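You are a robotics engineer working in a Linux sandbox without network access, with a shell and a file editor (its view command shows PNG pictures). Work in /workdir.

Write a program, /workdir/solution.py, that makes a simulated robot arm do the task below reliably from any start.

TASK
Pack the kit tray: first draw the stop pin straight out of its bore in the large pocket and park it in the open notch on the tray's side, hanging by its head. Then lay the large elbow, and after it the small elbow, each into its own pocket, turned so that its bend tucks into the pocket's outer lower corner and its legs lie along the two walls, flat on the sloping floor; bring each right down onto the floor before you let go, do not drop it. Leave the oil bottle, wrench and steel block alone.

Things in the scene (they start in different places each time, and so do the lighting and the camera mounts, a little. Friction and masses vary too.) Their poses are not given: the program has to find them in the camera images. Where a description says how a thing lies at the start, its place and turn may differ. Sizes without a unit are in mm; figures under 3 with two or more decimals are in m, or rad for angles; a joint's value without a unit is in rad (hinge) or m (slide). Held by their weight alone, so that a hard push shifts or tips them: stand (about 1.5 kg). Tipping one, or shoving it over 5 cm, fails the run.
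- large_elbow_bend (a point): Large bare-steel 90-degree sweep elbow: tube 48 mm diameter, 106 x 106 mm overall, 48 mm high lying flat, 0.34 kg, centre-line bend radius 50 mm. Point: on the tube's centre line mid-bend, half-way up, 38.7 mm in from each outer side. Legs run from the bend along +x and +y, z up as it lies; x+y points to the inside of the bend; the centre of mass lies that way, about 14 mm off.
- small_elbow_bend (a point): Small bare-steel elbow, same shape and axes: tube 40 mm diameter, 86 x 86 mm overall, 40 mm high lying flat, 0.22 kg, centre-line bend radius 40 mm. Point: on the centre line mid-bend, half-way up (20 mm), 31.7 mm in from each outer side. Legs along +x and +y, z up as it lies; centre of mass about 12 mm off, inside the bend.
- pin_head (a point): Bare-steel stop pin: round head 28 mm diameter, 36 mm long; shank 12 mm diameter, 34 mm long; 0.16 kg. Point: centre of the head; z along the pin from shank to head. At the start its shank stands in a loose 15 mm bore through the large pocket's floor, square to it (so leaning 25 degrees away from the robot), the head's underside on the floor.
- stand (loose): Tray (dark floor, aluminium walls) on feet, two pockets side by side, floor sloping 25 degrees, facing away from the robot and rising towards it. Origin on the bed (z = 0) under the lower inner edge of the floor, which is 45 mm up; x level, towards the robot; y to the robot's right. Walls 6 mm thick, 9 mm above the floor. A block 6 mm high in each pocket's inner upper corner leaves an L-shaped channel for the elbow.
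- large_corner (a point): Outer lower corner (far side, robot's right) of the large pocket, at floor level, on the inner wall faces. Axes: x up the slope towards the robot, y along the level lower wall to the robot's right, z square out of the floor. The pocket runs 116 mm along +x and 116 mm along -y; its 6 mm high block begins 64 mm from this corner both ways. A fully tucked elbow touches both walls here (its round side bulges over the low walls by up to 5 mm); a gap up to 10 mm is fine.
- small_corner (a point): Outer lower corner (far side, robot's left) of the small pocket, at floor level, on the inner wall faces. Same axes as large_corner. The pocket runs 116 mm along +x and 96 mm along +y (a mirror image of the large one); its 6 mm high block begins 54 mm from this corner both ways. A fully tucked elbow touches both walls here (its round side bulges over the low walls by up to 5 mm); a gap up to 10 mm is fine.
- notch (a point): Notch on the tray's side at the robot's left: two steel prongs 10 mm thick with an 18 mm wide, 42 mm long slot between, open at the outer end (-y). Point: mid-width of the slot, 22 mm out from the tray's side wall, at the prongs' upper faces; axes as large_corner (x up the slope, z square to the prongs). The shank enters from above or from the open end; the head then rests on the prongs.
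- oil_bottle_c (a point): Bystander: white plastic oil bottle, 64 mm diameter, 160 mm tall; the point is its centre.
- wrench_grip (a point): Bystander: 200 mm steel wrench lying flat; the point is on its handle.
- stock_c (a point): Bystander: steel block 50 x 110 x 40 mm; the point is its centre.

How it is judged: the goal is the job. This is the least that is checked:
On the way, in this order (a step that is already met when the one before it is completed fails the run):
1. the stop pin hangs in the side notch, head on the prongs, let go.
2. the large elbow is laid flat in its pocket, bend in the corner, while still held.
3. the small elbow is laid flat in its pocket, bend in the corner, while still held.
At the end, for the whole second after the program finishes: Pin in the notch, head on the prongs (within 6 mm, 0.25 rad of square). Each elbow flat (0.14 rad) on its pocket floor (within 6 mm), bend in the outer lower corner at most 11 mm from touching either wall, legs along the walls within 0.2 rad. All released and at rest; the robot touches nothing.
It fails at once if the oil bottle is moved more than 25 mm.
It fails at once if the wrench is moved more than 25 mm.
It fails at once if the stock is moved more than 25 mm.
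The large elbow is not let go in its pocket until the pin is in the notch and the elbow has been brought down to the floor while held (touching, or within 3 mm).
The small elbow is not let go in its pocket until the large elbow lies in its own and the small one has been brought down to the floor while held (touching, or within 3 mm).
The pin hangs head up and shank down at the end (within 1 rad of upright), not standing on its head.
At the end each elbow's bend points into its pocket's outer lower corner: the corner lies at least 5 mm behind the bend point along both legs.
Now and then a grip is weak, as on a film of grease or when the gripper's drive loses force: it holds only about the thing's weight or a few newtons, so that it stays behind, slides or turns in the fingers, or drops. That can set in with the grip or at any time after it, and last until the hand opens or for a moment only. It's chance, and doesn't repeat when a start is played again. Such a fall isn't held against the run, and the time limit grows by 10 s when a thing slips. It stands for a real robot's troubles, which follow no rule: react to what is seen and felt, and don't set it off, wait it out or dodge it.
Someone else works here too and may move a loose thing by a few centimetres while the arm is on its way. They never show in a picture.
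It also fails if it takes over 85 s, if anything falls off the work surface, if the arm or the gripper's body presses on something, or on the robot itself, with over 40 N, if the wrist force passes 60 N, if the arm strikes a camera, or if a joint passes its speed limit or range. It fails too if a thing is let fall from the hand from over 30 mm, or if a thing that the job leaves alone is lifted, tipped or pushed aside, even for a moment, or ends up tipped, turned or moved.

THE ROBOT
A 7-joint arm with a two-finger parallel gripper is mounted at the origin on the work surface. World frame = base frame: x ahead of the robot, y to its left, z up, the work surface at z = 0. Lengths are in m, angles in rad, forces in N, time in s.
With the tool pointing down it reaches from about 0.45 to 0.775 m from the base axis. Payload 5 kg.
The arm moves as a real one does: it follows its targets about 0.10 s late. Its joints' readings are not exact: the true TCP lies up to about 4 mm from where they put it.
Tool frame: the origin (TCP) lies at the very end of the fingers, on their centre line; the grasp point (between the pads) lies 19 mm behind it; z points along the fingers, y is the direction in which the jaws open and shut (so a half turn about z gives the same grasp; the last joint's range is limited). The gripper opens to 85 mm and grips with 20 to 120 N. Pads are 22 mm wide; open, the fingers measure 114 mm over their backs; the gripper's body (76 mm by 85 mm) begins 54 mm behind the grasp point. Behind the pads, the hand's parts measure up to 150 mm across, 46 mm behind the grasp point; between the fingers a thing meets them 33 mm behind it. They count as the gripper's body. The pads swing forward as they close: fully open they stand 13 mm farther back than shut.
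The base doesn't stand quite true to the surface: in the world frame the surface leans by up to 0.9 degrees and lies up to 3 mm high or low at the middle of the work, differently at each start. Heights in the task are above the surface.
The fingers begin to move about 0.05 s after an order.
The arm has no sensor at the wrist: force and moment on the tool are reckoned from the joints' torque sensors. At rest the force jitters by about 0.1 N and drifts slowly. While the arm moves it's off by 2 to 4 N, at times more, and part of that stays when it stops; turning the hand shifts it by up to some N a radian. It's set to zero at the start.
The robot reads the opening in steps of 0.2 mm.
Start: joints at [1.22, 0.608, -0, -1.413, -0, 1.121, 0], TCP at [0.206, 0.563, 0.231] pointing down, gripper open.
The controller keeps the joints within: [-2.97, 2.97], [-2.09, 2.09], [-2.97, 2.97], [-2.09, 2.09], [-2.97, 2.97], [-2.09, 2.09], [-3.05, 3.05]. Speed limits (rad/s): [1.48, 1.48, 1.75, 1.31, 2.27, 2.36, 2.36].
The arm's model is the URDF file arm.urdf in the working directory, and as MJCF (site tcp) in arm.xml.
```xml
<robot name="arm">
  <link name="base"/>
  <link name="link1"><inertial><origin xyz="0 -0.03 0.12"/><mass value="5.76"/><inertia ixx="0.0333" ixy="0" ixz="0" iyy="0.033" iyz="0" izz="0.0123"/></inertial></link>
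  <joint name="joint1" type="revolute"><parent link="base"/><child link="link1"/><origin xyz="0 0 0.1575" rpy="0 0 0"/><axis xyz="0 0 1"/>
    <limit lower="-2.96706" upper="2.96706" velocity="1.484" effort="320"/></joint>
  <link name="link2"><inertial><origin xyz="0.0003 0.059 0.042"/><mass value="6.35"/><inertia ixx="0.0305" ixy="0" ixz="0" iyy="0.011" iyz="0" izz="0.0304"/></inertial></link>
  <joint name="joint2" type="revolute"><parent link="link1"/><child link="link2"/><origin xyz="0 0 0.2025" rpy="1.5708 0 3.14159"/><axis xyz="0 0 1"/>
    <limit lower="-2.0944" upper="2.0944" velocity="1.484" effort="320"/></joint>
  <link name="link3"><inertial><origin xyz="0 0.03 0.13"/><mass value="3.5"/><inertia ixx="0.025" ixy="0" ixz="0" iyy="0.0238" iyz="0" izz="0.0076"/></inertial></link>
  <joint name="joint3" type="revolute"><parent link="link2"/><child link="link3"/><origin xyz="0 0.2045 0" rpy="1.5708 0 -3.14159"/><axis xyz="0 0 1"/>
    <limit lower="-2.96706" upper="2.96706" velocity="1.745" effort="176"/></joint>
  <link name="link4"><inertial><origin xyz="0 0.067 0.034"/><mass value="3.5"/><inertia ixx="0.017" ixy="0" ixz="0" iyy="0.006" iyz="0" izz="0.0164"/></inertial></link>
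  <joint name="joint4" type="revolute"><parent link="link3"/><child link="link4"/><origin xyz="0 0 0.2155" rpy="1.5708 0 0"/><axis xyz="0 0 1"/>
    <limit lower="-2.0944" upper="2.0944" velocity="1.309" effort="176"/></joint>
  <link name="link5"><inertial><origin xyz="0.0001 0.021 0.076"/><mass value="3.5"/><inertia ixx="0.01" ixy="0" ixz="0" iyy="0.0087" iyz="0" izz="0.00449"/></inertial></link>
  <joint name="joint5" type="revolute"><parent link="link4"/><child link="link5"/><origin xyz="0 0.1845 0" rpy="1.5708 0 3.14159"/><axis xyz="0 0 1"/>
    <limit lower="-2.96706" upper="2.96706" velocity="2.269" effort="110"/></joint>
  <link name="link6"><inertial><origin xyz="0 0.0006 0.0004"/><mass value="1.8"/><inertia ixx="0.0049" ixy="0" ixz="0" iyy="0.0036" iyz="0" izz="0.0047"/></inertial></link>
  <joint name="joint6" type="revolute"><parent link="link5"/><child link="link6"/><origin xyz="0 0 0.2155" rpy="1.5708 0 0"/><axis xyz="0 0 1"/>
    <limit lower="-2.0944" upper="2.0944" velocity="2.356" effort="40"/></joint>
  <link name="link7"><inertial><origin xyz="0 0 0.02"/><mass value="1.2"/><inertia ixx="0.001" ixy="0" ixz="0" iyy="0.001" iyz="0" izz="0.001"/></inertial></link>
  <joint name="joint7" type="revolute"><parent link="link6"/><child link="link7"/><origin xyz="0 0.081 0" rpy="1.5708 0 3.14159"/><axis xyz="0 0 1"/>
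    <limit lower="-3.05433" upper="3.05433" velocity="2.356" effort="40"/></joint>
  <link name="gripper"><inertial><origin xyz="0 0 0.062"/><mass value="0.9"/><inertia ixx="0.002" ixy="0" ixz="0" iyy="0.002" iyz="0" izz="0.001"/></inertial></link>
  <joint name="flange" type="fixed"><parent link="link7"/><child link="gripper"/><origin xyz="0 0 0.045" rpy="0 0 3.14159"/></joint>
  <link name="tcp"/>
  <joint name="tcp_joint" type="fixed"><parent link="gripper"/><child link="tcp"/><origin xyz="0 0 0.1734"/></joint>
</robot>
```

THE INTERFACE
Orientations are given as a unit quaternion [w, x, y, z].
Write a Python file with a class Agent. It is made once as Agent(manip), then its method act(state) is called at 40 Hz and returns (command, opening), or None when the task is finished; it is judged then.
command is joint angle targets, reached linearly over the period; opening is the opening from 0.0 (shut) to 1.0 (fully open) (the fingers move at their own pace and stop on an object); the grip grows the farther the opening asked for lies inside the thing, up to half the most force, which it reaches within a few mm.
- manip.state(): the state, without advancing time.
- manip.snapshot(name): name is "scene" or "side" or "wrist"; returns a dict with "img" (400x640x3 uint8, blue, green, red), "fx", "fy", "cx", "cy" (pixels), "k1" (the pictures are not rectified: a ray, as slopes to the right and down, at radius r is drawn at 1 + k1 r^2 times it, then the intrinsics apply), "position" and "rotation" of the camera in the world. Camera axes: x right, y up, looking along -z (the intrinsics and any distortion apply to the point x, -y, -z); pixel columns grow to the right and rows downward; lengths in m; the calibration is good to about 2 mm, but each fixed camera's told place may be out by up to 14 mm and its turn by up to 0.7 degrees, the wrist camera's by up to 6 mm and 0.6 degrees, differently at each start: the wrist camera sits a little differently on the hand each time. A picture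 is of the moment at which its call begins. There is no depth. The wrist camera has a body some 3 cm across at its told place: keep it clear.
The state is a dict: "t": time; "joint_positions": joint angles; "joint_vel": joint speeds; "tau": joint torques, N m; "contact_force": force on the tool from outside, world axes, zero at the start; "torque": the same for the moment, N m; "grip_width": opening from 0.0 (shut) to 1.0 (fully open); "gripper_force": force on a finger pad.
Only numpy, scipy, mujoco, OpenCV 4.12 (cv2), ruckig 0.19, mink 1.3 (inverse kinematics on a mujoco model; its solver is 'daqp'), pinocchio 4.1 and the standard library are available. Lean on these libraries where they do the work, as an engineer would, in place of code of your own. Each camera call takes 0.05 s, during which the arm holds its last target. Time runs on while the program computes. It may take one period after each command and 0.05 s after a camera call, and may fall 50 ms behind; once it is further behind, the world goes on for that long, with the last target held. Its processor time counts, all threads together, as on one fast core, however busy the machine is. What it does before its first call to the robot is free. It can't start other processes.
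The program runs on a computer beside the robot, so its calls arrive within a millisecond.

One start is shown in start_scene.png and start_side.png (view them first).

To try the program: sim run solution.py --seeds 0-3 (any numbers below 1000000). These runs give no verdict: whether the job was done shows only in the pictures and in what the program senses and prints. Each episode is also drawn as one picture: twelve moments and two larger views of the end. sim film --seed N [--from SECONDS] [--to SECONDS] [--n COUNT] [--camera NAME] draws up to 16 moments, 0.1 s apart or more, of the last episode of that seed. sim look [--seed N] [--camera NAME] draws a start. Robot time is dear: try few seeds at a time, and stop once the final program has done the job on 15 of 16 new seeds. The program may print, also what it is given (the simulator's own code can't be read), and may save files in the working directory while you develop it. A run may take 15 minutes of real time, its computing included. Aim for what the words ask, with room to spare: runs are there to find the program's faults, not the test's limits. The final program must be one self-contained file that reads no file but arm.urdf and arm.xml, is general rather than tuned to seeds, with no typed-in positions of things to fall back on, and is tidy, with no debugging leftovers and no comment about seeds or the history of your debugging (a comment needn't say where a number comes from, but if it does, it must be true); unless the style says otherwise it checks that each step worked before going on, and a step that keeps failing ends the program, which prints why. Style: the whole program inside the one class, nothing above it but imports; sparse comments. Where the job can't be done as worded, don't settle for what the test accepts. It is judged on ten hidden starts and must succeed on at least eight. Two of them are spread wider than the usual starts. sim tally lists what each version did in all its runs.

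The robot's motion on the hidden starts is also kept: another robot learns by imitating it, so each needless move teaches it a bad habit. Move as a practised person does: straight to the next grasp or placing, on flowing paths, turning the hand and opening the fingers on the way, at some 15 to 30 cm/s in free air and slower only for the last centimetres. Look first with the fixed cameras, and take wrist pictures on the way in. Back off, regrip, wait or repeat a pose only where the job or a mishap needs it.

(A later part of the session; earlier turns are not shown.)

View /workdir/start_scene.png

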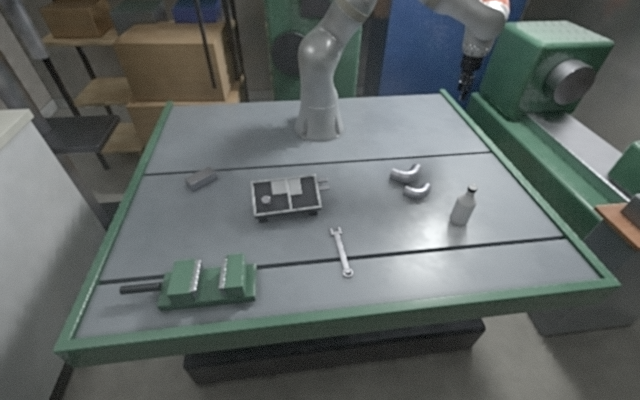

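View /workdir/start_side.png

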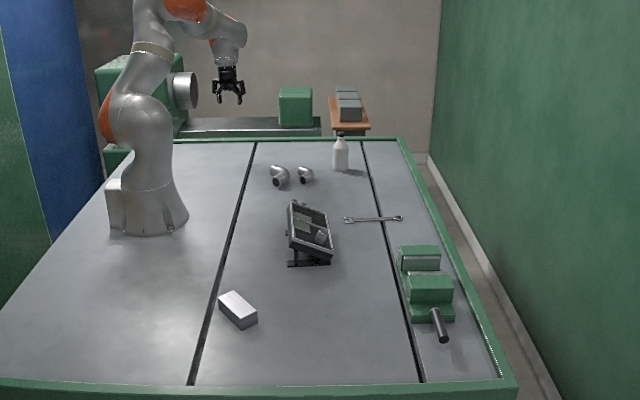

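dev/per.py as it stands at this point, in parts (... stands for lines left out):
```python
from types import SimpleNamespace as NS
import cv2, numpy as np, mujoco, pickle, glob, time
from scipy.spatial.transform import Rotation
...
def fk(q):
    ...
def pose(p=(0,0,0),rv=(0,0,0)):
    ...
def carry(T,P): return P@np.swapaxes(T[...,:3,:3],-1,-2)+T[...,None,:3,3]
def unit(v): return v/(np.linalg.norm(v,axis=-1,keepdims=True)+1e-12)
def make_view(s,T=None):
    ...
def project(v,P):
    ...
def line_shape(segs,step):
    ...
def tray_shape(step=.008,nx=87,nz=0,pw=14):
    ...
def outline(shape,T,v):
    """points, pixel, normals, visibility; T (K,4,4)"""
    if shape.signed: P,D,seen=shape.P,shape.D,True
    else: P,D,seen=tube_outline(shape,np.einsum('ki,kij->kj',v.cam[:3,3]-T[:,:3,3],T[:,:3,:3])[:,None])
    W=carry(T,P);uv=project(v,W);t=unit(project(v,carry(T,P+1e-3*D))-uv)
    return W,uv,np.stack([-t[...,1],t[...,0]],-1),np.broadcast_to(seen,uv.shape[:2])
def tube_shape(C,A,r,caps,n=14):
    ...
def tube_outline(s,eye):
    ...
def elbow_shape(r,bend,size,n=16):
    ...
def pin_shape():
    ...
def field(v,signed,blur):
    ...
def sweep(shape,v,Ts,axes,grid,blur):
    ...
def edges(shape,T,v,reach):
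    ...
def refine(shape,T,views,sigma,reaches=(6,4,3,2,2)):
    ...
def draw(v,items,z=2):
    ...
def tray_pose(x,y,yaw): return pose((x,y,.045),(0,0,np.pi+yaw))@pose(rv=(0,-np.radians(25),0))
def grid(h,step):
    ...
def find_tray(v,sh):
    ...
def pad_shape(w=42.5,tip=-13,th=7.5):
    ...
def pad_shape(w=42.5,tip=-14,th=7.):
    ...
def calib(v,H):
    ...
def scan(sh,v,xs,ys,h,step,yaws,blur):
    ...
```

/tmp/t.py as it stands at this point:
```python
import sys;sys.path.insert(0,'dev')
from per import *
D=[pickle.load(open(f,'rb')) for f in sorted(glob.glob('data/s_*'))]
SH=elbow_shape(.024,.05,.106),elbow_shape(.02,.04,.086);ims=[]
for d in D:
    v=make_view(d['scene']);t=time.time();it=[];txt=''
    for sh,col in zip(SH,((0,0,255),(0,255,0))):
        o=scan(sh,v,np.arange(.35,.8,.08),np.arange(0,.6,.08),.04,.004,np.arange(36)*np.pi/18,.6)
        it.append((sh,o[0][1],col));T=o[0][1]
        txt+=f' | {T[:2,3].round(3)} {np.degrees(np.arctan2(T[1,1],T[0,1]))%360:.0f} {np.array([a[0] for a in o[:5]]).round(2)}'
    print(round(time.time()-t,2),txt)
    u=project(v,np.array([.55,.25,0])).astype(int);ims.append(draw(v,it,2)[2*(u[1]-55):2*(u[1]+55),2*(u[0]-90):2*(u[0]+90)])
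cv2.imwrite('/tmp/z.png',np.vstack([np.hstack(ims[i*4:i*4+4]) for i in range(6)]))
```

```bash
cd /workdir; cat > solution.py <<'E'
import itertools
import time
from types import SimpleNamespace

import cv2
import mink
import mujoco
import numpy as np
import ruckig
from scipy.spatial.distance import cdist
from scipy.spatial.transform import Rotation


class Agent:
    """Packs the kit tray. The job is a generator in which each yield is one control period.

    Poses are 4x4 matrices. The tray's frame lies on its floor, mid-way along the lower wall, x up
    the slope. An elbow's frame lies at its bend point, y towards the inside of the bend.
    """

    PERIOD = 0.025
    JAWS = 0.085
    CRUISE = 0.27
    SLOPE = np.radians(25)
    NOTCH = np.array([0.0855, -0.137, 0.0])
    WALL_GAP = 0.0035
    TRIES = 4
    DOWN = np.diag([1.0, -1.0, -1.0, 1.0])
    SPEED_LIMITS = (1.48, 1.48, 1.75, 1.31, 2.27, 2.36, 2.36)

    class Mishap(Exception):
        """A step went wrong and may be tried again."""

    class Failure(Exception):
        """The job cannot go on."""

    def __init__(self, manip):
        cv2.setNumThreads(1)
        self.manip = manip
        self.set_up_arm()
        self.tray = SimpleNamespace(name="tray", shape=self.tray_shape(0.006), pose=None)
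        self.tray_sketch = self.tray_shape(0.016)
        self.pin = self.make_pin()
        self.large = self.make_elbow("large elbow", 0.024, 0.050, 0.106, side=1)
        self.small = self.make_elbow("small elbow", 0.020, 0.040, 0.086, side=-1)
        self.bottle = self.make_bottle()
        self.things = [self.pin, self.large, self.small, self.bottle]
        self.mount_fix = np.eye(4)
        self.held = self.in_hand = None
        self.opening = 1.0
        self.clock = 0.0
        self.strokes = []
        self.chore = iter(())
        self.job = self.pack()

    def act(self, state):
        self.state = state
        self.period_start = time.process_time()
        try:
            next(self.job)
        except StopIteration:
            return None
        except self.Failure as why:
            print(f"Stopped: {why}.")
            return None
        self.clock += self.PERIOD
        self.servo()
        if not self.busy():
            next(self.chore, None)
        return self.arm.q.copy(), self.opening

    # ---- the job ----

    def pack(self):
        yield from self.first_look()
        for thing in (self.pin, self.large, self.small):
            for attempt in range(1, self.TRIES + 1):
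                try:
                    yield from self.pick(thing)
                    yield from self.place(thing)
                    break
                except self.Mishap as why:
                    print(f"{self.state['t']:.1f} s, {thing.name}: {why}.")
                    if attempt == self.TRIES:
                        raise self.Failure(f"the {thing.name} went wrong {attempt} times")
                    yield from self.recover(thing)
            yield from self.chore
        yield from self.until_within(0)
        print("The tray is packed.")

    def first_look(self):
        self.arm.update(self.state["joint_positions"])
        self.goal = self.coords(self.hand())
        self.fixed_views = [self.picture("scene"), self.picture("side")]
        self.calibrate_wrist_camera()
        yield from self.find_tray(self.fixed_views[0])
        yield from self.find_bottle(self.fixed_views)
        yield from self.find_pin_in_pocket(self.fixed_views[0])
        self.surveyed = False

    def swing_in(self, hover):
        """Swings round the base to the tray, photographing the bed on the way."""
        ends = np.array([self.goal[:2], hover[:2]])
        middle = ends.mean(0)
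        bow = np.zeros(6)
        bow[:2] = 0.55 * self.unit(middle) - middle
        bow[2] = 0.07
        bow[3:5] = -hover[3:5] / 3
        self.move(hover, bow=bow)
        length = self.remaining()
        views = []
        for share in (0.82, 0.66, 0.5, 0.36):
            yield from self.until_within(share * length)
            views.append((yield from self.glance()))
        self.chore = self.find_elbows(views)
        self.surveyed = True

    def pick(self, thing):
        grip, thing.target = yield from self.choose_grip(thing)
        lying = thing is self.pin and thing.pose[2, 2] < 0.7

        def hand_goal():
            return thing.pose @ grip

        def hover():
            return hand_goal() @ self.pose((0, 0, -thing.standoff))

        self.opening = (thing.width + 0.024) / self.JAWS
        if self.surveyed:
            yield from self.travel(hover())
        else:
            yield from self.swing_in(self.coords(hover()))
        yield from self.home_in(hover, lambda view: self.sight(thing, view))
        self.move(self.coords(hand_goal(), self.goal[5]), speed=0.13)
        yield from self.until_within(0.002, force_limit=14)
        yield from self.grasp(thing)
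        upright_in_bore = thing is self.pin and not lying
        way_out = thing.pose[:3, 2] if upright_in_bore or thing.on_tray and not lying else np.eye(3)[2]
        self.shift(way_out * thing.lift, speed=0.15)
        thing.on_tray = False
        yield from self.until_within(0.014 if upright_in_bore else 0.025, force_limit=20)

    def grasp(self, thing):
        self.opening = 0.0
        for _ in range(24):
            yield
            if self.state["gripper_force"] > 35:
                break
        if abs(self.width() - thing.width) > 0.007:
            raise self.Mishap(f"the fingers closed to {1e3 * self.width():.0f} mm")
        self.held = thing
        self.in_hand = np.linalg.inv(self.hand()) @ thing.pose
        self.in_hand[1, 3] = -thing.grip_shift * self.in_hand[1, 1]

    def place(self, thing):
        def hand_goal(height):
            return self.tray.pose @ self.pose((0, 0, height)) @ thing.target @ np.linalg.inv(self.in_hand)

        def look(view):
            yield from self.sight_in_hand(view)
            yield from self.sight_tray(view)

        yield from self.travel(hand_goal(thing.lift))
        yield from self.home_in(lambda: hand_goal(thing.lift), look)
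        yield from self.set_down(hand_goal)
        thing.pose, thing.on_tray, thing.views = self.hand() @ self.in_hand, True, []
        yield from self.let_go()
        self.shift(-self.hand()[:3, 2] * thing.standoff, speed=0.18)
        yield from self.until_within(0.03)
        view = yield from self.glance()
        yield from self.sight(thing, view)
        self.check_placed(thing)

    def set_down(self, hand_goal):
        """Lowers the held thing square to the floor until the floor is felt."""
        normal = self.tray.pose[:3, 2]
        seat = hand_goal(0)[:3, 3]
        self.move(self.coords(hand_goal(0.006), self.goal[5]), speed=0.11)
        yield from self.until_within(0.006, force_limit=12)
        self.shift(-0.013 * normal, speed=0.015)
        free = []
        while self.strokes:
            yield from self.tick()
            push = self.state["contact_force"] @ normal
            height = (self.hand()[:3, 3] - seat) @ normal
            if height > 0.004 or len(free) < 3:
                free.append(push)
            if push - np.median(free[-6:]) > 4:
                self.hold_still()
                if height > 0.004:
                    raise self.Mishap("it met something above the floor")
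                return
        raise self.Mishap("the floor was not felt")

    def let_go(self):
        self.held = None
        self.opening = min(1.0, (self.width() + 0.016) / self.JAWS)
        for _ in range(20):
            yield
            if self.width() > self.opening * self.JAWS - 0.004:
                break

    def check_placed(self, thing):
        seen = np.linalg.inv(self.tray.pose) @ thing.pose
        off = seen[:3, 3] - thing.target[:3, 3]
        lean = np.arccos(min(1, seen[2, 2]))
        turn = 0 if thing is self.pin else np.arccos(min(1, seen[:3, 1] @ thing.target[:3, 1]))
        if abs(off).max() > 0.006 or max(lean, turn) > 0.15:
            raise self.Mishap(f"it lies {1e3 * np.linalg.norm(off):.0f} mm from its place")

    def recover(self, thing):
        raise self.Failure("no recovery")
        yield

    def home_in(self, hover, look):
        """Corrects the way to the hover pose by wrist pictures until they agree with it."""
        for distance in (0.15, 0.035, 0.01, 0.005, 0.005):
            yield from self.until_within(distance)
            yield from look((yield from self.glance()))
            goal = self.coords(hover(), self.goal[5])
            correction = self.extent(goal - self.goal)
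            self.move(goal)
            if distance < 0.1 and correction < 0.008:
                yield from self.until_within(0.015)
                return
        raise self.Mishap("the pictures keep disagreeing")

    # ---- choosing grips and ways ----

    def grip_options(self, thing):
        """Yields (penalty, the tool's pose in the thing's frame, the thing's pose in the tray)."""
        for flip, pitch in itertools.product((0, np.pi), (0, 0.15, -0.15, 0.3, -0.3, 0.45, -0.45)):
            if thing is self.pin:
                turn = self.pose(turn=(0, 0, flip)) @ self.pose(turn=(0, pitch, 0))
            else:
                turn = self.pose((0, thing.grip_shift, 0), (0, 0, flip)) @ self.pose(turn=(0, pitch, 0))
            depth = thing.depth - 0.008 * abs(pitch)
            yield 5 * abs(pitch), turn @ self.DOWN @ self.pose((0, 0, depth)), thing.seat

    def choose_grip(self, thing):
        obstacles = self.obstacles(but=thing)
        fingers = self.hand_spheres(thing.width + 0.024)
        options = []
        for cost, grip, target in self.grip_options(thing):
            hands = [thing.pose @ grip, self.tray.pose @ target @ grip]
            at_pick, at_place = (self.coords(hand) for hand in hands)
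            cost += abs(at_pick[5] - self.goal[5]) + abs(at_place[5] - at_pick[5])
            cost += 300 * max(0, 0.012 - self.clearance(np.array(hands), fingers[2:], obstacles))
            lifted = [self.pose(thing.lift * up) @ hand for up, hand in
                      zip((-hands[0][:3, 2], self.tray.pose[:3, 2]), hands)]
            options.append((cost, grip, target, lifted + hands))
        for _, grip, target, hands in sorted(options, key=lambda option: option[0]):
            if all(self.reachable(hand) for hand in hands):
                return grip, target
            yield from self.breathe()
        raise self.Failure(f"the {thing.name} is out of reach")

    def travel(self, hand):
        """Starts along the shortest arch that clears everything."""
        end = self.coords(hand)
        spheres = self.hand_spheres(self.opening * self.JAWS if self.held is None else self.width())
        if self.held:
            spheres = np.vstack([spheres, self.carry_spheres(self.in_hand, self.held.spheres)])
        obstacles = self.obstacles(but=self.held)
        share = np.linspace(0, 1, 21)[:, None]
        up = np.eye(6)[2]
        ends = self.clearance(self.hand_poses(np.array([self.goal, end])), spheres, obstacles)
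        best = None
        for rise, bow in itertools.product((0, 0.03, 0.06, 0.1), (0.015, 0.035, 0.06, 0.1)):
            start = self.goal + rise * up
            way = start + share * (end - start) + 4 * share * (1 - share) * bow * up
            room = self.clearance(self.hand_poses(way[1:-1]), spheres, obstacles)
            cost = rise + np.linalg.norm(np.diff(way[:, :3], axis=0), axis=1).sum()
            cost += 30 * max(0, min(0.022, ends) - room)
            if best is None or cost < best[0]:
                best = cost, rise, bow
            yield from self.breathe()
        _, rise, bow = best
        if rise:
            self.shift(rise * up[:3])
            yield from self.until_within(0.03)
        self.move(end, bow=bow * up)

    def hand_spheres(self, width):
        finger = [(0, side * (width / 2 + out), z, radius) for out, z, radius in
                  ((0.004, -0.012, 0.009), (0.008, -0.038, 0.012)) for side in (-1, 1)]
        links = [(0, side * (0.035 + width / 4), -0.072, 0.02) for side in (-1, 1)]
        body = [(0, 0, -0.11, 0.045), (0, 0, -0.18, 0.05), (0, 0, -0.28, 0.08), (0.072, 0.023, -0.142, 0.024)]
        return np.array(finger + links + body)

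    def obstacles(self, but):
        rim = self.tray_sketch.points - (0, 0, 0.004)
        spheres = [self.carry_spheres(self.tray.pose, np.c_[rim, np.full(len(rim), 0.004)])]
        spheres += [self.carry_spheres(thing.pose, thing.spheres) for thing in self.things
                    if thing is not but and thing.pose is not None]
        return np.vstack(spheres)

    def clearance(self, hands, spheres, obstacles):
        centres = self.carry(hands, spheres[:, :3]).reshape(-1, 3)
        nearest = (cdist(centres, obstacles[:, :3]) - obstacles[:, 3]).min(1)
        return (np.minimum(nearest, centres[:, 2]) - np.tile(spheres[:, 3], len(hands))).min()

    # ---- motion: overlapping jerk-limited strokes in (x, y, z, tilt x, tilt y, yaw) ----

    def set_up_arm(self):
        model = mujoco.MjModel.from_xml_path("arm.xml")
        model.jnt_range *= 0.985
        model.jnt_range[3, 1] = -0.25  # never stretch the arm straight
        self.arm, self.probe = mink.Configuration(model), mink.Configuration(model)
        self.tool_task = mink.FrameTask("tcp", "site", 1.0, 0.3, lm_damping=0.05)
        self.posture_task = mink.PostureTask(model, [0, 0, 0.02, 0, 0, 0, 0])
        self.posture_task.set_target(np.zeros(7))
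        speeds = {f"joint{i + 1}": 0.8 * limit for i, limit in enumerate(self.SPEED_LIMITS)}
        self.limits = [mink.ConfigurationLimit(model), mink.VelocityLimit(model, speeds)]

    def step_towards(self, configuration, hand, dt):
        self.tool_task.set_target(mink.SE3.from_matrix(hand))
        tasks = [self.tool_task, self.posture_task]
        velocity = mink.solve_ik(configuration, tasks, dt, "daqp", 1e-6, limits=self.limits)
        configuration.integrate_inplace(velocity, dt)

    def reachable(self, hand):
        bearing = np.arctan2(hand[1, 3], hand[0, 3])
        roll = np.clip(bearing - self.coords(hand)[5], -2.9, 2.9)
        self.probe.update(np.array([bearing, 0.8, 0, -1.3, 0, 1.0, roll]))
        for _ in range(8):
            self.step_towards(self.probe, hand, 0.4)
        q = self.probe.q
        error = np.linalg.norm(self.tool_task.compute_error(self.probe))
        return error < 0.002 and -2.04 < q[3] < -0.45 and abs(q[5]) < 2.0 and abs(q[6]) < 2.8

    def servo(self):
        self.strokes = [s for s in self.strokes if self.clock - s.start < s.profile.duration]
        self.step_towards(self.arm, self.hand_poses(self.commanded()[None])[0], self.PERIOD)

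    def commanded(self, ahead=0.0):
        coords = self.goal.copy()
        for stroke in self.strokes:
            elapsed = min(self.clock + ahead - stroke.start, stroke.profile.duration)
            share = stroke.profile.at_time(elapsed)[0][0] / stroke.length
            coords += (1 - share) * (4 * share * stroke.bow - stroke.delta)
        return coords

    def move(self, goal, speed=CRUISE, bow=np.zeros(6), initial_speed=0.0):
        delta = goal - self.goal
        length = max(self.extent(delta), 1e-6) + self.extent(bow) / 2
        wish = ruckig.InputParameter(1)
        wish.current_velocity, wish.target_position = [initial_speed], [length]
        wish.max_velocity, wish.max_acceleration, wish.max_jerk = [speed], [0.8], [5.0]
        profile = ruckig.Trajectory(1)
        ruckig.Ruckig(1).calculate(wish, profile)
        self.strokes.append(SimpleNamespace(delta=delta, bow=bow, length=length, profile=profile, start=self.clock))
        self.goal = goal

    def shift(self, offset, speed=CRUISE):
        self.move(self.goal + np.r_[offset, 0, 0, 0], speed)

    def brake(self):
        here = self.commanded()
        velocity = (self.commanded(ahead=0.01) - here) / 0.01
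        self.strokes, self.goal = [], here
        self.move(here + 0.25 * velocity, initial_speed=self.extent(velocity))

    def hold_still(self):
        self.strokes, self.goal = [], self.coords(self.hand(), self.goal[5])

    def remaining(self):
        return self.extent(self.goal - self.commanded())

    def until_within(self, distance, force_limit=25):
        force = self.state["contact_force"]
        while self.remaining() > distance:
            yield from self.tick()
            if np.linalg.norm(self.state["contact_force"] - force) > force_limit:
                self.hold_still()
                raise self.Mishap("the hand met resistance")

    def tick(self):
        yield
        if self.held and self.width() < self.held.width - 0.009:
            self.held.pose = self.hand() @ self.in_hand
            self.held = None
            raise self.Mishap("it slipped out of the fingers")

    def busy(self):
        return time.process_time() - self.period_start > 0.012

    def breathe(self):
        """Lets the arm move on during long computations."""
        if self.busy():
            yield

    def hand(self):
        self.probe.update(self.state["joint_positions"])
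        return self.probe.get_transform_frame_to_world("tcp", "site").as_matrix()

    def width(self):
        return self.state["grip_width"] * self.JAWS

    def hand_poses(self, coords):
        turn = Rotation.from_rotvec(coords[:, 3:] * (1, 1, 0)) * Rotation.from_rotvec(coords[:, 3:] * (0, 0, 1))
        poses = np.tile(np.eye(4), (len(coords), 1, 1))
        poses[:, :3, :3], poses[:, :3, 3] = turn.as_matrix(), coords[:, :3]
        return poses @ self.DOWN

    def coords(self, hand, near_yaw=None):
        """The yaw is unwrapped to lie near the given one, else within the last joint's range."""
        back = -hand[:3, 2]
        tilt = self.unit(np.array([-back[1], back[0], 0])) * np.arccos(np.clip(back[2], -1, 1))
        x, y, _ = Rotation.from_rotvec(-tilt).apply(hand[:3, 0])
        if near_yaw is None:
            near_yaw = np.arctan2(hand[1, 3], hand[0, 3])
        yaw = near_yaw + (np.arctan2(y, x) - near_yaw + np.pi) % (2 * np.pi) - np.pi
        return np.r_[hand[:3, 3], tilt[:2], yaw]

    @staticmethod
    def extent(delta):
        return max(np.linalg.norm(delta[:3]), 0.35 * np.linalg.norm(delta[3:5]), 0.18 * abs(delta[5]))

    # ---- finding things ----

    def find_tray(self, view):
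        turns = [self.pose((0, 0, 0.045), (0, 0, np.pi + yaw)) @ self.pose(turn=(0, -self.SLOPE, 0))
                 for yaw in np.arange(-0.72, 0.73, 0.08)]
        tiles = itertools.product(np.arange(0.4, 0.85, 0.1), np.arange(-0.5, 0.25, 0.1))
        found = yield from self.scan(self.tray_sketch, [view], turns, tiles, 0.05, 0.005)
        sigma = (0.02, 0.02, 1e-4, 1e-4, 1e-4, 0.1)
        self.tray.pose, quality = self.refine(self.tray.shape, found[0][1], [view], sigma, (3, 2, 2))
        if quality < 0.25:
            raise self.Failure("the tray is not in sight")

    def find_bottle(self, views):
        tiles = itertools.product(np.arange(0.3, 1.0, 0.16), np.arange(-0.1, 0.75, 0.16))
        found = yield from self.scan(self.bottle.shape, views[:1], [np.eye(4)], tiles, 0.08, 0.004)
        self.bottle.pose = found[0][1]

    def find_pin_in_pocket(self, view):
        middle = self.tray.pose @ self.pose((0.05, 0.06, 0.018))
        _, self.pin.pose = self.sweep(self.pin.shape, [view], [middle], middle[:3, :2].T, 0.03, 0.002)
        self.pin.on_tray = True
        yield from self.breathe()

    def find_elbows(self, views):
        tiles = [tile for tile in itertools.product(np.arange(0.32, 0.81, 0.08), np.arange(-0.04, 0.61, 0.08))]
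        candidates = []
        for elbow in (self.large, self.small):
            turns = [self.pose((0, 0, elbow.radius), (0, 0, yaw)) for yaw in np.arange(24) * np.pi / 12]
            candidates.append((yield from self.scan(elbow.shape, views, turns, tiles, 0.04, 0.005))[:8])
        pairs = [(a[0] + b[0], a[1], b[1]) for a, b in itertools.product(*candidates)
                 if np.linalg.norm(a[1][:3, 3] - b[1][:3, 3]) > 0.06]
        _, self.large.pose, self.small.pose = max(pairs, key=lambda pair: pair[0])

    def sight_tray(self, view):
        view = self.masked(view, but=None)
        old = self.tray.pose
        turns = [self.turned(old, (0, 0, yaw)) for yaw in np.linspace(-0.24, 0.24, 13)]
        _, guess = self.sweep(self.tray_sketch, [view], turns, np.eye(3)[:2], 0.06, 0.003)
        yield from self.breathe()
        pose, quality = self.refine(self.tray.shape, guess, [view], (0.01, 0.01, 0.001, 0.003, 0.003, 0.05))
        if quality > 0.5:
            self.tray.pose = pose
            for thing in self.things:
                if thing.on_tray:
                    thing.pose = pose @ np.linalg.inv(old) @ thing.pose
        yield from self.breathe()

    def sight(self, thing, view):
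        """Finds a thing near where it was last seen."""
        if thing.on_tray:
            yield from self.sight_tray(view)
        view = self.masked(view, but=thing)
        support = self.tray.pose[:3, :3] if thing.on_tray else np.eye(3)
        yaws = [0] if thing is self.pin else np.linspace(-0.6, 0.6, 11)
        turns = [self.turned(thing.pose, yaw * support[:, 2]) for yaw in yaws]
        span = 0.02 if thing.on_tray else 0.06
        score, guess = self.sweep(thing.shape, [view], turns, support.T[:2], span, 0.002 if thing.on_tray else 0.003)
        yield from self.breathe()
        if np.linalg.norm(guess[:3, 3] - thing.pose[:3, 3]) > 0.007:
            thing.views = []
        thing.views = thing.views[-1:] + [view]
        sigma = (0.005, 0.005, 0.002, 0.005, 0.005, 0.1)
        if thing is self.pin:
            sigma = (0.005, 0.005, 0.0003, 0.003, 0.003, 0.003)
        thing.pose, quality = self.refine(thing.shape, guess, thing.views, sigma, axes=support)
        yield from self.breathe()

    def sight_in_hand(self, view):
        thing, axes = self.held, view.hand[:3, :3]
        view = self.masked(view, but=thing)
        sigma = (0.002, 0.0005, 0.001, 0.01, 0.02, 0.02)
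        pose, quality = self.refine(thing.shape, view.hand @ self.in_hand, [view], sigma, axes=axes)
        self.in_hand = np.linalg.inv(view.hand) @ pose
        yield from self.breathe()

    # ---- pictures ----

    def glance(self):
        """Takes a wrist picture on the move, making up for the two periods that it holds the target."""
        self.clock += self.PERIOD
        yield from self.tick()
        view = self.picture("wrist")
        self.clock += self.PERIOD
        self.period_start = time.process_time()
        return view

    def picture(self, name):
        self.state = self.manip.state()
        shot = self.manip.snapshot(name)
        camera = self.pose(shot["position"])
        camera[:3, :3] = Rotation.from_quat(shot["rotation"], scalar_first=True).as_matrix() * (1, -1, -1)
        blue, green, red = cv2.split(cv2.GaussianBlur(shot["img"].astype(np.float32), (0, 0), 0.7) + 20)
        grey = (blue + 2 * green + red) / 4
        gain = 1 / cv2.blur(grey, (41, 41))
        tints = [cv2.GaussianBlur(3 * gain * (channel - green), (0, 0), 0.9) for channel in (red, blue)]
        view = SimpleNamespace(
            camera=camera, focal=np.array([shot["fx"], shot["fy"]]), centre=np.array([shot["cx"], shot["cy"]]),
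            k1=shot["k1"], image=cv2.merge([grey * gain, *tints]), mask=np.ones(grey.shape, np.uint8),
            hand=self.hand(), gradients={}, fields={})
        if name == "wrist":
            view.camera = view.hand @ self.mount_fix @ np.linalg.inv(view.hand) @ camera
            self.mask_hand(view)
        return view

    def calibrate_wrist_camera(self):
        """The open pads are at known places in the tool frame, which shows where the camera sits."""
        view = self.picture("wrist")
        view.mask[:] = 1
        pads, axes = self.pad_shape(), view.hand[:3, :3]
        depths = [view.hand @ self.pose((0, 0, z)) for z in np.linspace(-0.008, 0.008, 9)]
        _, guess = self.sweep(pads, [view], depths, axes.T[:2], 0.009, 0.001)
        seen, quality = self.refine(pads, guess, [view], (0.005,) * 3 + (0.001,) * 3, (3, 2, 2))
        if quality < 0.5:
            raise self.Failure("the wrist camera does not show the fingers")
        self.mount_fix = np.linalg.inv(seen) @ view.hand

    def mask_hand(self, view):
        half = 1e3 * self.width() / 2
        tip = -13 * self.state["grip_width"] ** 2
        parts = [[(half - 1, tip + 1, 12), (half + 9, tip + 1, 12), (half - 1, tip - 40, 12), (half + 17, tip - 40, 12),
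                  (half + 17, tip - 14, 8)],
                 [(half - 3, tip - 42, 16), (half + 18, tip - 42, 16), (half + 42, tip - 52, 16), (8, -95, 22), (80, -95, 22)]]
        for part, side in itertools.product(parts, (-1, 1)):
            corners = np.array([(x, side * y, z) for y, z, breadth in part for x in (-breadth, breadth)])
            pixels = self.project(view, self.carry(view.hand, 1e-3 * corners))
            cv2.fillConvexPoly(view.mask, cv2.convexHull(pixels.astype(np.int32)), 0)
        view.mask[338:] = 0

    def masked(self, view, but):
        """The same view without the pixels that other things cover."""
        view = SimpleNamespace(**{**vars(view), "mask": view.mask.copy(), "fields": {}})
        for thing in self.things:
            if thing is not but and (thing is self.held or thing.on_tray):
                pose = view.hand @ self.in_hand if thing is self.held else thing.pose
                spheres = self.carry_spheres(pose, thing.spheres)
                depths = (spheres[:, :3] - view.camera[:3, 3]) @ view.camera[:3, 2]
                for (u, v), radius, depth in zip(self.project(view, spheres[:, :3]), spheres[:, 3], depths):
                    if depth > 0.05:
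                        cv2.circle(view.mask, (int(u), int(v)), int(1.1 * view.focal[0] * radius / depth) + 2, 0, -1)
        return view

    def project(self, view, points):
        local = (points - view.camera[:3, 3]) @ view.camera[:3, :3]
        slopes = np.clip(local[..., :2] / np.maximum(local[..., 2:], 1e-3), -1.4, 1.4)
        return slopes * (1 + view.k1 * (slopes ** 2).sum(-1, keepdims=True)) * view.focal + view.centre

    # ---- fitting outlines to pictures ----

    def edge_field(self, view, signed):
        """Per pixel: the edge's direction (its angle doubled if either side may be the darker), and the mask."""
        if signed not in view.gradients:
            image = view.image[..., 0] if signed else view.image
            gx, gy = cv2.Sobel(image, -1, 1, 0, scale=1 / 8), cv2.Sobel(image, -1, 0, 1, scale=1 / 8)
            if signed:
                parts, size = (gx, gy), cv2.magnitude(gx, gy) + 0.05
            else:
                xx, yy, xy = (cv2.transform(a * b, np.ones((1, 3))) for a, b in ((gx, gx), (gy, gy), (gx, gy)))
                parts, size = (xx - yy, 2 * xy), xx + yy + 0.02 ** 2
            view.gradients[signed] = [cv2.GaussianBlur(part / size, (0, 0), 1.2) for part in parts]
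        if signed not in view.fields:
            mask = view.mask.astype(np.float32)
            view.fields[signed] = cv2.merge([part * mask for part in view.gradients[signed]] + [mask])
        return view.fields[signed]

    def outline(self, shape, poses, view):
        """World points, pixels, image normals and visibility of a shape's edges, for each pose."""
        if shape.signed:
            points, tangents, visible = shape.points, shape.tangents, True
        else:
            eyes = np.einsum("ki,kij->kj", view.camera[:3, 3] - poses[:, :3, 3], poses[:, :3, :3])
            points, tangents, visible = self.tube_outline(shape, eyes[:, None])
        world = self.carry(poses, points)
        pixels = self.project(view, world)
        along = self.unit(self.project(view, self.carry(poses, points + 1e-3 * tangents)) - pixels)
        return world, pixels, along[..., ::-1] * (-1, 1), np.broadcast_to(visible, pixels.shape[:2])

    def tube_outline(self, tube, eyes):
        rays = eyes - tube.centres
        rays -= (rays * tube.axes).sum(-1, keepdims=True) * tube.axes
        sine = np.minimum(tube.radii / np.linalg.norm(rays, axis=-1, keepdims=True), 1)
        rays = self.unit(rays)
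        middle = tube.centres + tube.radii * sine * rays
        across = tube.radii * np.sqrt(1 - sine ** 2) * np.cross(tube.axes, rays)
        rings = np.broadcast_to(tube.ring_points, (len(eyes), *tube.ring_points.shape))
        points = np.concatenate([middle + across, middle - across, rings], 1)
        rays = self.unit(eyes - points)
        first = 2 * len(tube.centres)
        visible = np.ones(points.shape[:2], bool)
        visible[:, first:] = np.maximum((rays[:, first:] * tube.ring_axes).sum(-1),
                                        (rays[:, first:] * tube.ring_normals).sum(-1)) > 0.1
        # A point is hidden if its ray to the eye passes through a cross-section of the tube.
        reach = ((tube.centres * tube.axes).sum(-1) - points @ tube.axes.T) / (rays @ tube.axes.T + 1e-9)
        apart = (points ** 2).sum(-1, keepdims=True) - 2 * points @ tube.centres.T + (tube.centres ** 2).sum(-1)
        miss = apart + reach * (reach + 2 * ((rays * points).sum(-1, keepdims=True) - rays @ tube.centres.T))
        visible &= ~((reach > 0.003) & (miss < (0.95 * tube.radii[:, 0]) ** 2)).any(-1)
        return points, np.vstack([tube.axes, tube.axes, tube.ring_tangents]), visible

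    def sweep(self, shape, views, poses, axes, span, step):
        """The best score and pose among the poses, each shifted over a grid along the two axes."""
        poses = np.array(poses)
        ticks = np.arange(-span, span + step / 2, step)
        grid = np.array(list(itertools.product(ticks, ticks, [1])), np.float32)
        match, cover = np.zeros((2, len(poses), len(grid)))
        for view in views:
            world, pixels, normals, visible = self.outline(shape, poses, view)
            slopes = [(self.project(view, world + 0.01 * axis) - pixels) / 0.01 for axis in axes]
            maps = np.stack(slopes + [pixels]).astype(np.float32)
            u, v = (maps[..., i].reshape(3, -1).T @ grid.T for i in (0, 1))
            found = cv2.remap(self.edge_field(view, shape.signed), u, v, cv2.INTER_NEAREST)
            nx, ny = np.moveaxis(normals, -1, 0)
            wanted = (nx, ny) if shape.signed else (nx * nx - ny * ny, 2 * nx * ny)
            weights = np.stack([*wanted, np.ones_like(nx)], 1) * (visible / visible.sum(1, keepdims=True))[:, None]
            sums = weights.astype(np.float32) @ found.reshape(len(poses), visible.shape[1], -1)
            match += sums[:, 0, 0::3] + sums[:, 1, 1::3]
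            cover += sums[:, 2, 2::3]
        scores = match / (cover + 0.3)
        which, cell = np.unravel_index(scores.argmax(), scores.shape)
        return scores[which, cell], self.pose(grid[cell, :2] @ axes) @ poses[which]

    def scan(self, shape, views, turns, tiles, span, step):
        """Sweeps each tile of the bed; returns the tiles' best fits, the best first."""
        found = []
        for x, y in tiles:
            poses = self.pose((x, y, 0)) @ np.array(turns)
            showing = [view for view in views if self.shows(view, poses[0, :3, 3])]
            if showing:
                found.append(self.sweep(shape, showing, poses, np.eye(3)[:2], span, step))
            yield from self.breathe()
        return sorted(found, key=lambda fit: -fit[0])

    def shows(self, view, point):
        return (abs(self.project(view, point) - (320, 170)) < (350, 200)).all()

    def edge_rows(self, shape, pose, view, reach):
        """Per outline point: pixel motion per pose change, offset to the nearest edge, weight."""
        world, pixels, normals, visible = (part[0] for part in self.outline(shape, pose[None], view))
        u, v = np.round(pixels).astype(int).T
        usable = visible & (u > 3) & (u < 636) & (v > 3) & (v < 396)
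        usable[usable] = view.mask[v[usable], u[usable]] > 0
        world, pixels, normals = world[usable], pixels[usable], normals[usable]
        if not len(world):
            return np.zeros((0, 8))
        lines = pixels[:, None] + np.arange(-reach - 1.5, reach + 2)[:, None] * normals[:, None]
        aside = (normals[:, ::-1] * (1, -1))[:, None]
        profiles = np.mean([cv2.remap(view.image, (lines + k * aside).astype(np.float32), None, cv2.INTER_LINEAR,
                                      borderMode=cv2.BORDER_REPLICATE) for k in (-1.5, 0, 1.5)], 0)
        slope = np.diff(profiles, axis=1)
        slope = np.maximum(slope[..., 0], 0) if shape.signed else np.linalg.norm(slope, axis=-1)
        before, at, after = slope[:, :-2], slope[:, 1:-1], slope[:, 2:]
        offsets = np.arange(-reach, reach + 1)
        merit = at / (at + 0.03) * (at >= before) * (at > after) * np.exp(-(offsets / reach) ** 2)
        best = np.arange(len(world)), merit.argmax(1)
        before, at, after = before[best], at[best], after[best]
        offset = offsets[best[1]] + np.clip(0.5 * (before - after) / (before - 2 * at + after - 1e-9), -0.5, 0.5)
        weight = (merit[best] > 0) * at ** 2 / (at ** 2 + 0.02 ** 2)
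        motion = ((self.project(view, world + 1e-4 * np.eye(3)[:, None]) - pixels) * normals).sum(-1).T / 1e-4
        return np.c_[motion, np.cross(world - pose[:3, 3], motion), offset, weight]

    def refine(self, shape, pose, views, sigma, reaches=(5, 3, 2, 2), axes=np.eye(3)):
        """Robust Gauss-Newton fit; sigma bounds the shift along and the turn about the axes.

        Returns the pose and the share of the outline that lies on an edge."""
        basis = np.kron(np.eye(2), axes)
        prior = basis / np.square(sigma) @ basis.T
        moved = np.zeros(6)
        for reach in reaches:
            rows = np.vstack([self.edge_rows(shape, pose, view, reach) for view in views])
            if len(rows) < 12:
                return pose, 0.0
            motion, offset, weight = rows[:, :6], rows[:, 6], rows[:, 7]
            change = np.zeros(6)
            for _ in range(4):
                trust = weight / (1 + ((offset - motion @ change) / (0.5 * reach)) ** 2) ** 2
                change = np.linalg.solve(motion.T * trust @ motion + prior, motion.T @ (trust * offset) - prior @ moved)
            moved += change
            pose = self.pose(change[:3]) @ self.turned(pose, change[3:])
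        return pose, np.mean(weight * np.exp(-(offset - motion @ change) ** 2))

    # ---- shapes ----

    def lines(self, paths, spacing):
        """Edges along polylines in mm; each is darker on its left as the camera sees it."""
        points, tangents = [], []
        for path in paths:
            for a, b in itertools.pairwise(1e-3 * np.array(path)):
                count = max(2, int(np.linalg.norm(b - a) / spacing))
                points.append(a + np.outer((np.arange(count) + 0.5) / count, b - a))
                tangents.append(np.tile(self.unit(b - a), (count, 1)))
        return SimpleNamespace(points=np.vstack(points), tangents=np.vstack(tangents), signed=True)

    def tray_shape(self, spacing):
        outlines = [
            (9, [(-6, -115), (-6, 115), (122, 115), (122, -115), (-6, -115)]),
            (9, [(116, 47), (116, 109), (0, 109), (0, -7), (62, -7)]),
            (9, [(52, -13), (0, -13), (0, -109), (116, -109), (116, -57)]),
            (6, [(64, -5), (64, 45), (114, 45)]),
            (6, [(114, -55), (54, -55), (54, -15)]),
            (0, [(76.5, -120), (76.5, -157), (62.5, -157), (62.5, -120)]),
            (0, [(108.5, -120), (108.5, -157), (94.5, -157), (94.5, -120)])]
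        return self.lines([[(x, y, z) for x, y in path] for z, path in outlines], spacing)

    def pad_shape(self):
        y, z = 42.5, -14
        return self.lines([
            [(9, -y - 1, z), (9, -y - 6, z)], [(-8, -y, z), (7, -y, z)], [(-10.5, -y, z - 34), (-10.5, -y, z - 4)],
            [(9, y + 6, z), (9, y + 1, z)], [(7, y, z), (-8, y, z)], [(-10.5, y, z - 4), (-10.5, y, z - 18)]], 0.001)

    def tube(self, centres, axes, radii, rings, count):
        """A round body; rings are (centre, outward axis, radius, whether it is an outer rim)."""
        angles = np.arange(count) * 2 * np.pi / count
        parts = []
        for centre, axis, radius, rim in rings:
            first = self.unit(np.cross(axis, (0.3, 0.5, 0.8)))
            normals = np.outer(np.cos(angles), first) + np.outer(np.sin(angles), np.cross(axis, first))
            parts.append((centre + radius * normals, rim * normals, np.tile(axis, (count, 1)), np.cross(axis, normals)))
        points, normals, ring_axes, tangents = map(np.vstack, zip(*parts))
        return SimpleNamespace(
            centres=centres, axes=axes, radii=np.broadcast_to(radii, len(centres))[:, None], signed=False,
            ring_points=points, ring_normals=normals, ring_axes=ring_axes, ring_tangents=tangents)

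    def make_thing(self, name, shape, **facts):
        return SimpleNamespace(name=name, shape=shape, spheres=np.c_[shape.centres, shape.radii],
                               pose=None, on_tray=False, views=[], **facts)

    def make_elbow(self, name, radius, bend, size, side):
        arc = np.pi / 4 * bend
        along = np.r_[-1, np.linspace(-0.93, 0.93, 16), 1] * (arc + size - radius - bend)
        angle = np.clip(along, -arc, arc) / bend
        axes = np.c_[np.cos(angle), np.sin(angle), 0 * angle]
        centres = bend * np.c_[np.sin(angle), 1 - np.cos(angle), 0 * angle] + (along - angle * bend)[:, None] * axes
        rings = [(centres[end], outward * axes[end], share * radius, share == 1)
                 for end, outward in ((0, -1), (-1, 1)) for share in (1, 0.8)]
        # The round side touches a wall at its top edge, 9 mm up.
        inset = np.sqrt(radius ** 2 - (radius - 0.009) ** 2) + bend * (1 - np.sqrt(0.5)) + self.WALL_GAP
        seat = self.pose((inset, side * (0.109 - inset), radius), (0, 0, -np.pi / 2 - side * np.pi / 4))
        # The inner pad bridges the hollow of the bend.
        hollow = bend - radius - np.sqrt((bend - radius) ** 2 - 0.011 ** 2)
        return self.make_thing(name, self.tube(centres[1:-1], axes[1:-1], radius, rings, 14), radius=radius, seat=seat,
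                               width=2 * radius + hollow, grip_shift=hollow / 2, depth=radius - 0.008,
                               standoff=2 * radius + 0.018, lift=0.045)

    def make_pin(self):
        up = np.eye(3)[2]
        heights = np.r_[np.linspace(0.015, -0.015, 6), np.linspace(-0.023, -0.049, 6)]
        rings = [(0.018 * up, up, 0.014, True), (-0.018 * up, -up, 0.014, True)]
        shape = self.tube(np.outer(heights, up), np.tile(up, (12, 1)), np.repeat([0.014, 0.006], 6), rings, 24)
        return self.make_thing("pin", shape, radius=0.014, seat=self.pose(self.NOTCH + 0.018 * up), width=0.028,
                               grip_shift=0.0, depth=0.006, standoff=0.05, lift=0.054)

    def make_bottle(self):
        up = np.eye(3)[2]
        heights = np.r_[np.linspace(0.01, 0.105, 12), 0.145, 0.155]
        radii = np.repeat([0.032, 0.014], [12, 2])
        rings = [(0 * up, -up, 0.032, True), (0.16 * up, up, 0.014, True)]
        return self.make_thing("bottle", self.tube(np.outer(heights, up), np.tile(up, (14, 1)), radii, rings, 14))

    # ---- geometry ----

    @staticmethod
    def pose(position=(0, 0, 0), turn=(0, 0, 0)):
        matrix = np.eye(4)
        matrix[:3, :3], matrix[:3, 3] = cv2.Rodrigues(np.array(turn, float))[0], position
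        return matrix

    def turned(self, pose, turn):
        """The pose turned about its own origin by a rotation vector in world axes."""
        result = self.pose(turn=turn) @ pose
        result[:3, 3] = pose[:3, 3]
        return result

    @staticmethod
    def carry(pose, points):
        return points @ np.swapaxes(pose[..., :3, :3], -1, -2) + pose[..., None, :3, 3]

    def carry_spheres(self, pose, spheres):
        return np.c_[self.carry(pose, spheres[:, :3]), spheres[:, 3]]

    @staticmethod
    def unit(vectors):
        return vectors / (np.linalg.norm(vectors, axis=-1, keepdims=True) + 1e-12)
E
cat > dev/tail.py <<'E'

import pickle, traceback, sys, os
np.set_printoptions(precision=1, suppress=True, linewidth=170)
Base = Agent
class Spy:
    def __init__(s, m): s.m = m; s.shots = []
    def state(s): s.st = s.m.state(); return s.st
    def snapshot(s, n):
        d = s.m.snapshot(n); s.shots.append((n, d, s.st)); return d
class Agent(Base):
    def __init__(s, m):
        super().__init__(Spy(m)); s.log = []; s.fits = []; s.notes = []
    def picture(s, n):
        v = super().picture(n); v.idx = len(s.manip.shots) - 1; return v
    def refine(s, shape, pose, views, *a, **k):
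        T, q = super().refine(shape, pose, views, *a, **k)
        nm = next((t.name for t in s.things + [s.tray] if t.shape is shape), 'pads')
        v = views[-1]
        s.fits.append(dict(t=s.state['t'], name=nm, T0=pose, T=T, q=q, idx=v.idx, cam=v.camera, hand=v.hand, mask=np.packbits(v.mask), held=s.held is not None and s.held.name, tray=s.tray.pose, fn=sys._getframe(1).f_code.co_name))
        return T, q
    def act(s, st):
        t0 = time.process_time()
        try: r = super().act(st)
        except Exception: traceback.print_exc(file=sys.stdout); r = None
        g = s.job; ph = []
        while g is not None and getattr(g, 'gi_frame', None): ph.append(g.gi_code.co_name); g = g.gi_yieldfrom
        s.log.append((st, r, '/'.join(ph[1:]), time.process_time() - t0, s.tray.pose))
        if r is None or len(s.log) % 200 == 0:
            key = '%08d' % (abs(s.manip.shots[0][1]['position'][0]) * 1e7)
            pickle.dump(dict(log=s.log, fits=s.fits, shots=s.manip.shots, fix=s.mount_fix, poses={t.name: t.pose for t in s.things}), open('data/r_%s.pkl' % key, 'wb'))
            if r is None: print('key', key)
        return r
E
cat > dev/go.sh <<'E'
cd /workdir; cat solution.py dev/tail.py > dev/rec.py; sim run dev/rec.py --seeds $1 | tee /tmp/last.txt
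E
cat > dev/off.py <<'E'
import sys,os,pickle,glob,time;os.chdir('/workdir');sys.path.insert(0,'/workdir')
import numpy as np,cv2
from solution import Agent,Rotation
np.set_printoptions(precision=1,suppress=True,linewidth=190)
def run(g):
    try:
        while True: next(g)
    except StopIteration as e: return e.value
class Fake:
    def state(s): return s.st
    def snapshot(s,n): return s.d
def agent():
    a=Agent(Fake());a.period_start=1e18;return a
def view(a,shot):
    n,a.manip.d,a.manip.st=shot;v=a.picture(n);v.raw=shot[1]['img'];return v
def draw(a,v,items,z=1,mask=None):
    im=v.raw.copy()
    if mask is not None: im[mask==0,0]=np.minimum(im[mask==0,0].astype(int)+40,255)
    im=cv2.resize(im,None,fx=z,fy=z,interpolation=cv2.INTER_CUBIC)
    for sh,T,col in items:
        W,uv,n,seen=a.outline(sh,T[None],v)
        for p in uv[seen]: cv2.circle(im,tuple(int(x) for x in np.round(((p+.5)*z-.5)*8)),7,col,-1,cv2.LINE_AA,3)
    return im
def sheet(ims,n,f='/tmp/z.png'):
    ims=list(ims)+[ims[0]*0]*(-len(ims)%n);cv2.imwrite(f,np.vstack([np.hstack(ims[i:i+n]) for i in range(0,len(ims),n)]))
def load(k): return pickle.load(open(glob.glob(f'data/r_*{k}*.pkl')[0],'rb'))
def six(T): return np.r_[T[:3,3]*1e3,np.degrees(Rotation.from_matrix(T[:3,:3]).as_euler('xyz'))]
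E
cat > /tmp/t.py <<'E'
import sys;sys.path.insert(0,'dev')
from off import *
D=[pickle.load(open(f,'rb')) for f in sorted(glob.glob('data/s_*'))];ims=[]
for d in D:
    a=agent();V=[view(a,(n,d[n],d['st'])) for n in('scene','side')];a.manip.d=d['wrist'];t=time.time();a.calibrate_wrist_camera()
    run(a.find_tray(V[0]));run(a.find_bottle(V));run(a.find_pin_in_pocket(V[0]));t=time.time()-t
    a.goal=a.coords(a.hand());g,_=run(a.choose_grip(a.pin))
    print(round(t,2),six(a.tray.pose),six(a.bottle.pose)[:2],six(np.linalg.inv(a.tray.pose)@a.pin.pose)[:2],six(g)[3:])
    ims.append(draw(a,V[0],[(a.bottle.shape,a.bottle.pose,(0,0,255)),(a.pin.shape,a.pin.pose,(0,0,255))])[110:280,200:540])
sheet(ims,4)
E
python /tmp/t.py
```

View /tmp/z.png

```text
0.3 [ 628.8 -214.6   45.    -0.   -25.  -167.7] [740. 408.] [38. 70.] [180.   -8.6 180. ]
0.3 [ 579.6 -250.2   45.     0.   -25.   169.3] [700. 448.] [38. 74.] [180.   0. 180.]
0.29 [ 657.7 -158.2   45.    -0.   -25.   171.6] [672. 392.] [36. 72.] [180.   -8.6 180. ]
0.26 [ 605.8 -256.2   45.    -0.   -25.  -176.2] [700. 440.] [40. 70.] [180.   0. 180.]
0.27 [ 536.3 -219.    45.    -0.   -25.   177.1] [696. 392.] [40. 70.] [180.   0. 180.]
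0.25 [ 584.7 -259.    45.     0.   -25.   170.8] [712. 424.] [38. 74.] [180.   0. 180.]
0.28 [ 628.8 -223.8   45.    -0.   -25.   175.7] [660. 440.] [40. 74.] [180.   -8.6 180. ]
0.29 [ 584.  -192.3   45.    -0.   -25.   178.8] [636. 412.] [40. 72.] [180.   0. 180.]
0.29 [ 594.3 -107.4   45.     0.   -25.  -172.2] [760. 408.] [38. 70.] [180.   0. 180.]
0.28 [ 517.   -85.9   45.    -0.   -25.  -169.7] [728. 384.] [40. 72.] [180.   0. 180.]
0.29 [ 544.  -285.3   45.     0.   -25.   169.4] [680. 372.] [40. 70.] [180.   0. 180.]
0.29 [ 561.1 -279.7   45.    -0.   -25.   174.2] [716. 400.] [38. 72.] [180.   0. 180.]
0.29 [ 518.6 -244.3   45.     0.   -25.   171.4] [760. 388.] [40. 70.] [180.   0. 180.]
0.28 [ 568.8 -264.1   45.     0.   -25.   174.8] [696. 396.] [40. 70.] [180.   0. 180.]
0.27 [ 550.2 -197.5   45.    -0.   -25.   169.5] [712. 448.] [38. 70.] [180.   0. 180.]
0.27 [ 529.1 -113.8   45.    -0.   -25.  -168.3] [716. 452.] [40. 72.] [180.   0. 180.]
0.29 [524.2 -66.9  45.   -0.  -25.  178.8] [720. 424.] [40. 74.] [180.   0. 180.]
0.26 [ 558.8 -175.8   45.    -0.   -25.   177.8] [668. 424.] [40. 72.] [180.   0. 180.]
0.27 [ 526.9 -190.7   45.    -0.   -25.   169.5] [736. 408.] [38. 68.] [180.   0. 180.]
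0.3 [ 646.1 -150.    45.    -0.   -25.   171.5] [676. 400.] [38. 72.] [180.   0. 180.]
0.27 [ 607.4 -147.9   45.     0.   -25.  -178.9] [652. 388.] [42. 72.] [180.   0. 180.]
0.25 [ 607.5 -210.9   45.    -0.   -25.   171.4] [700. 416.] [38. 72.] [180.   0. 180.]
0.25 [ 470.6 -277.2   45.    -0.   -25.  -174.6] [672. 408.] [40. 72.] [180.   0. 180.]
0.28 [ 524.8 -253.2   45.    -0.   -25.   171. ] [708. 444.] [38. 70.] [180.   0. 180.]
```

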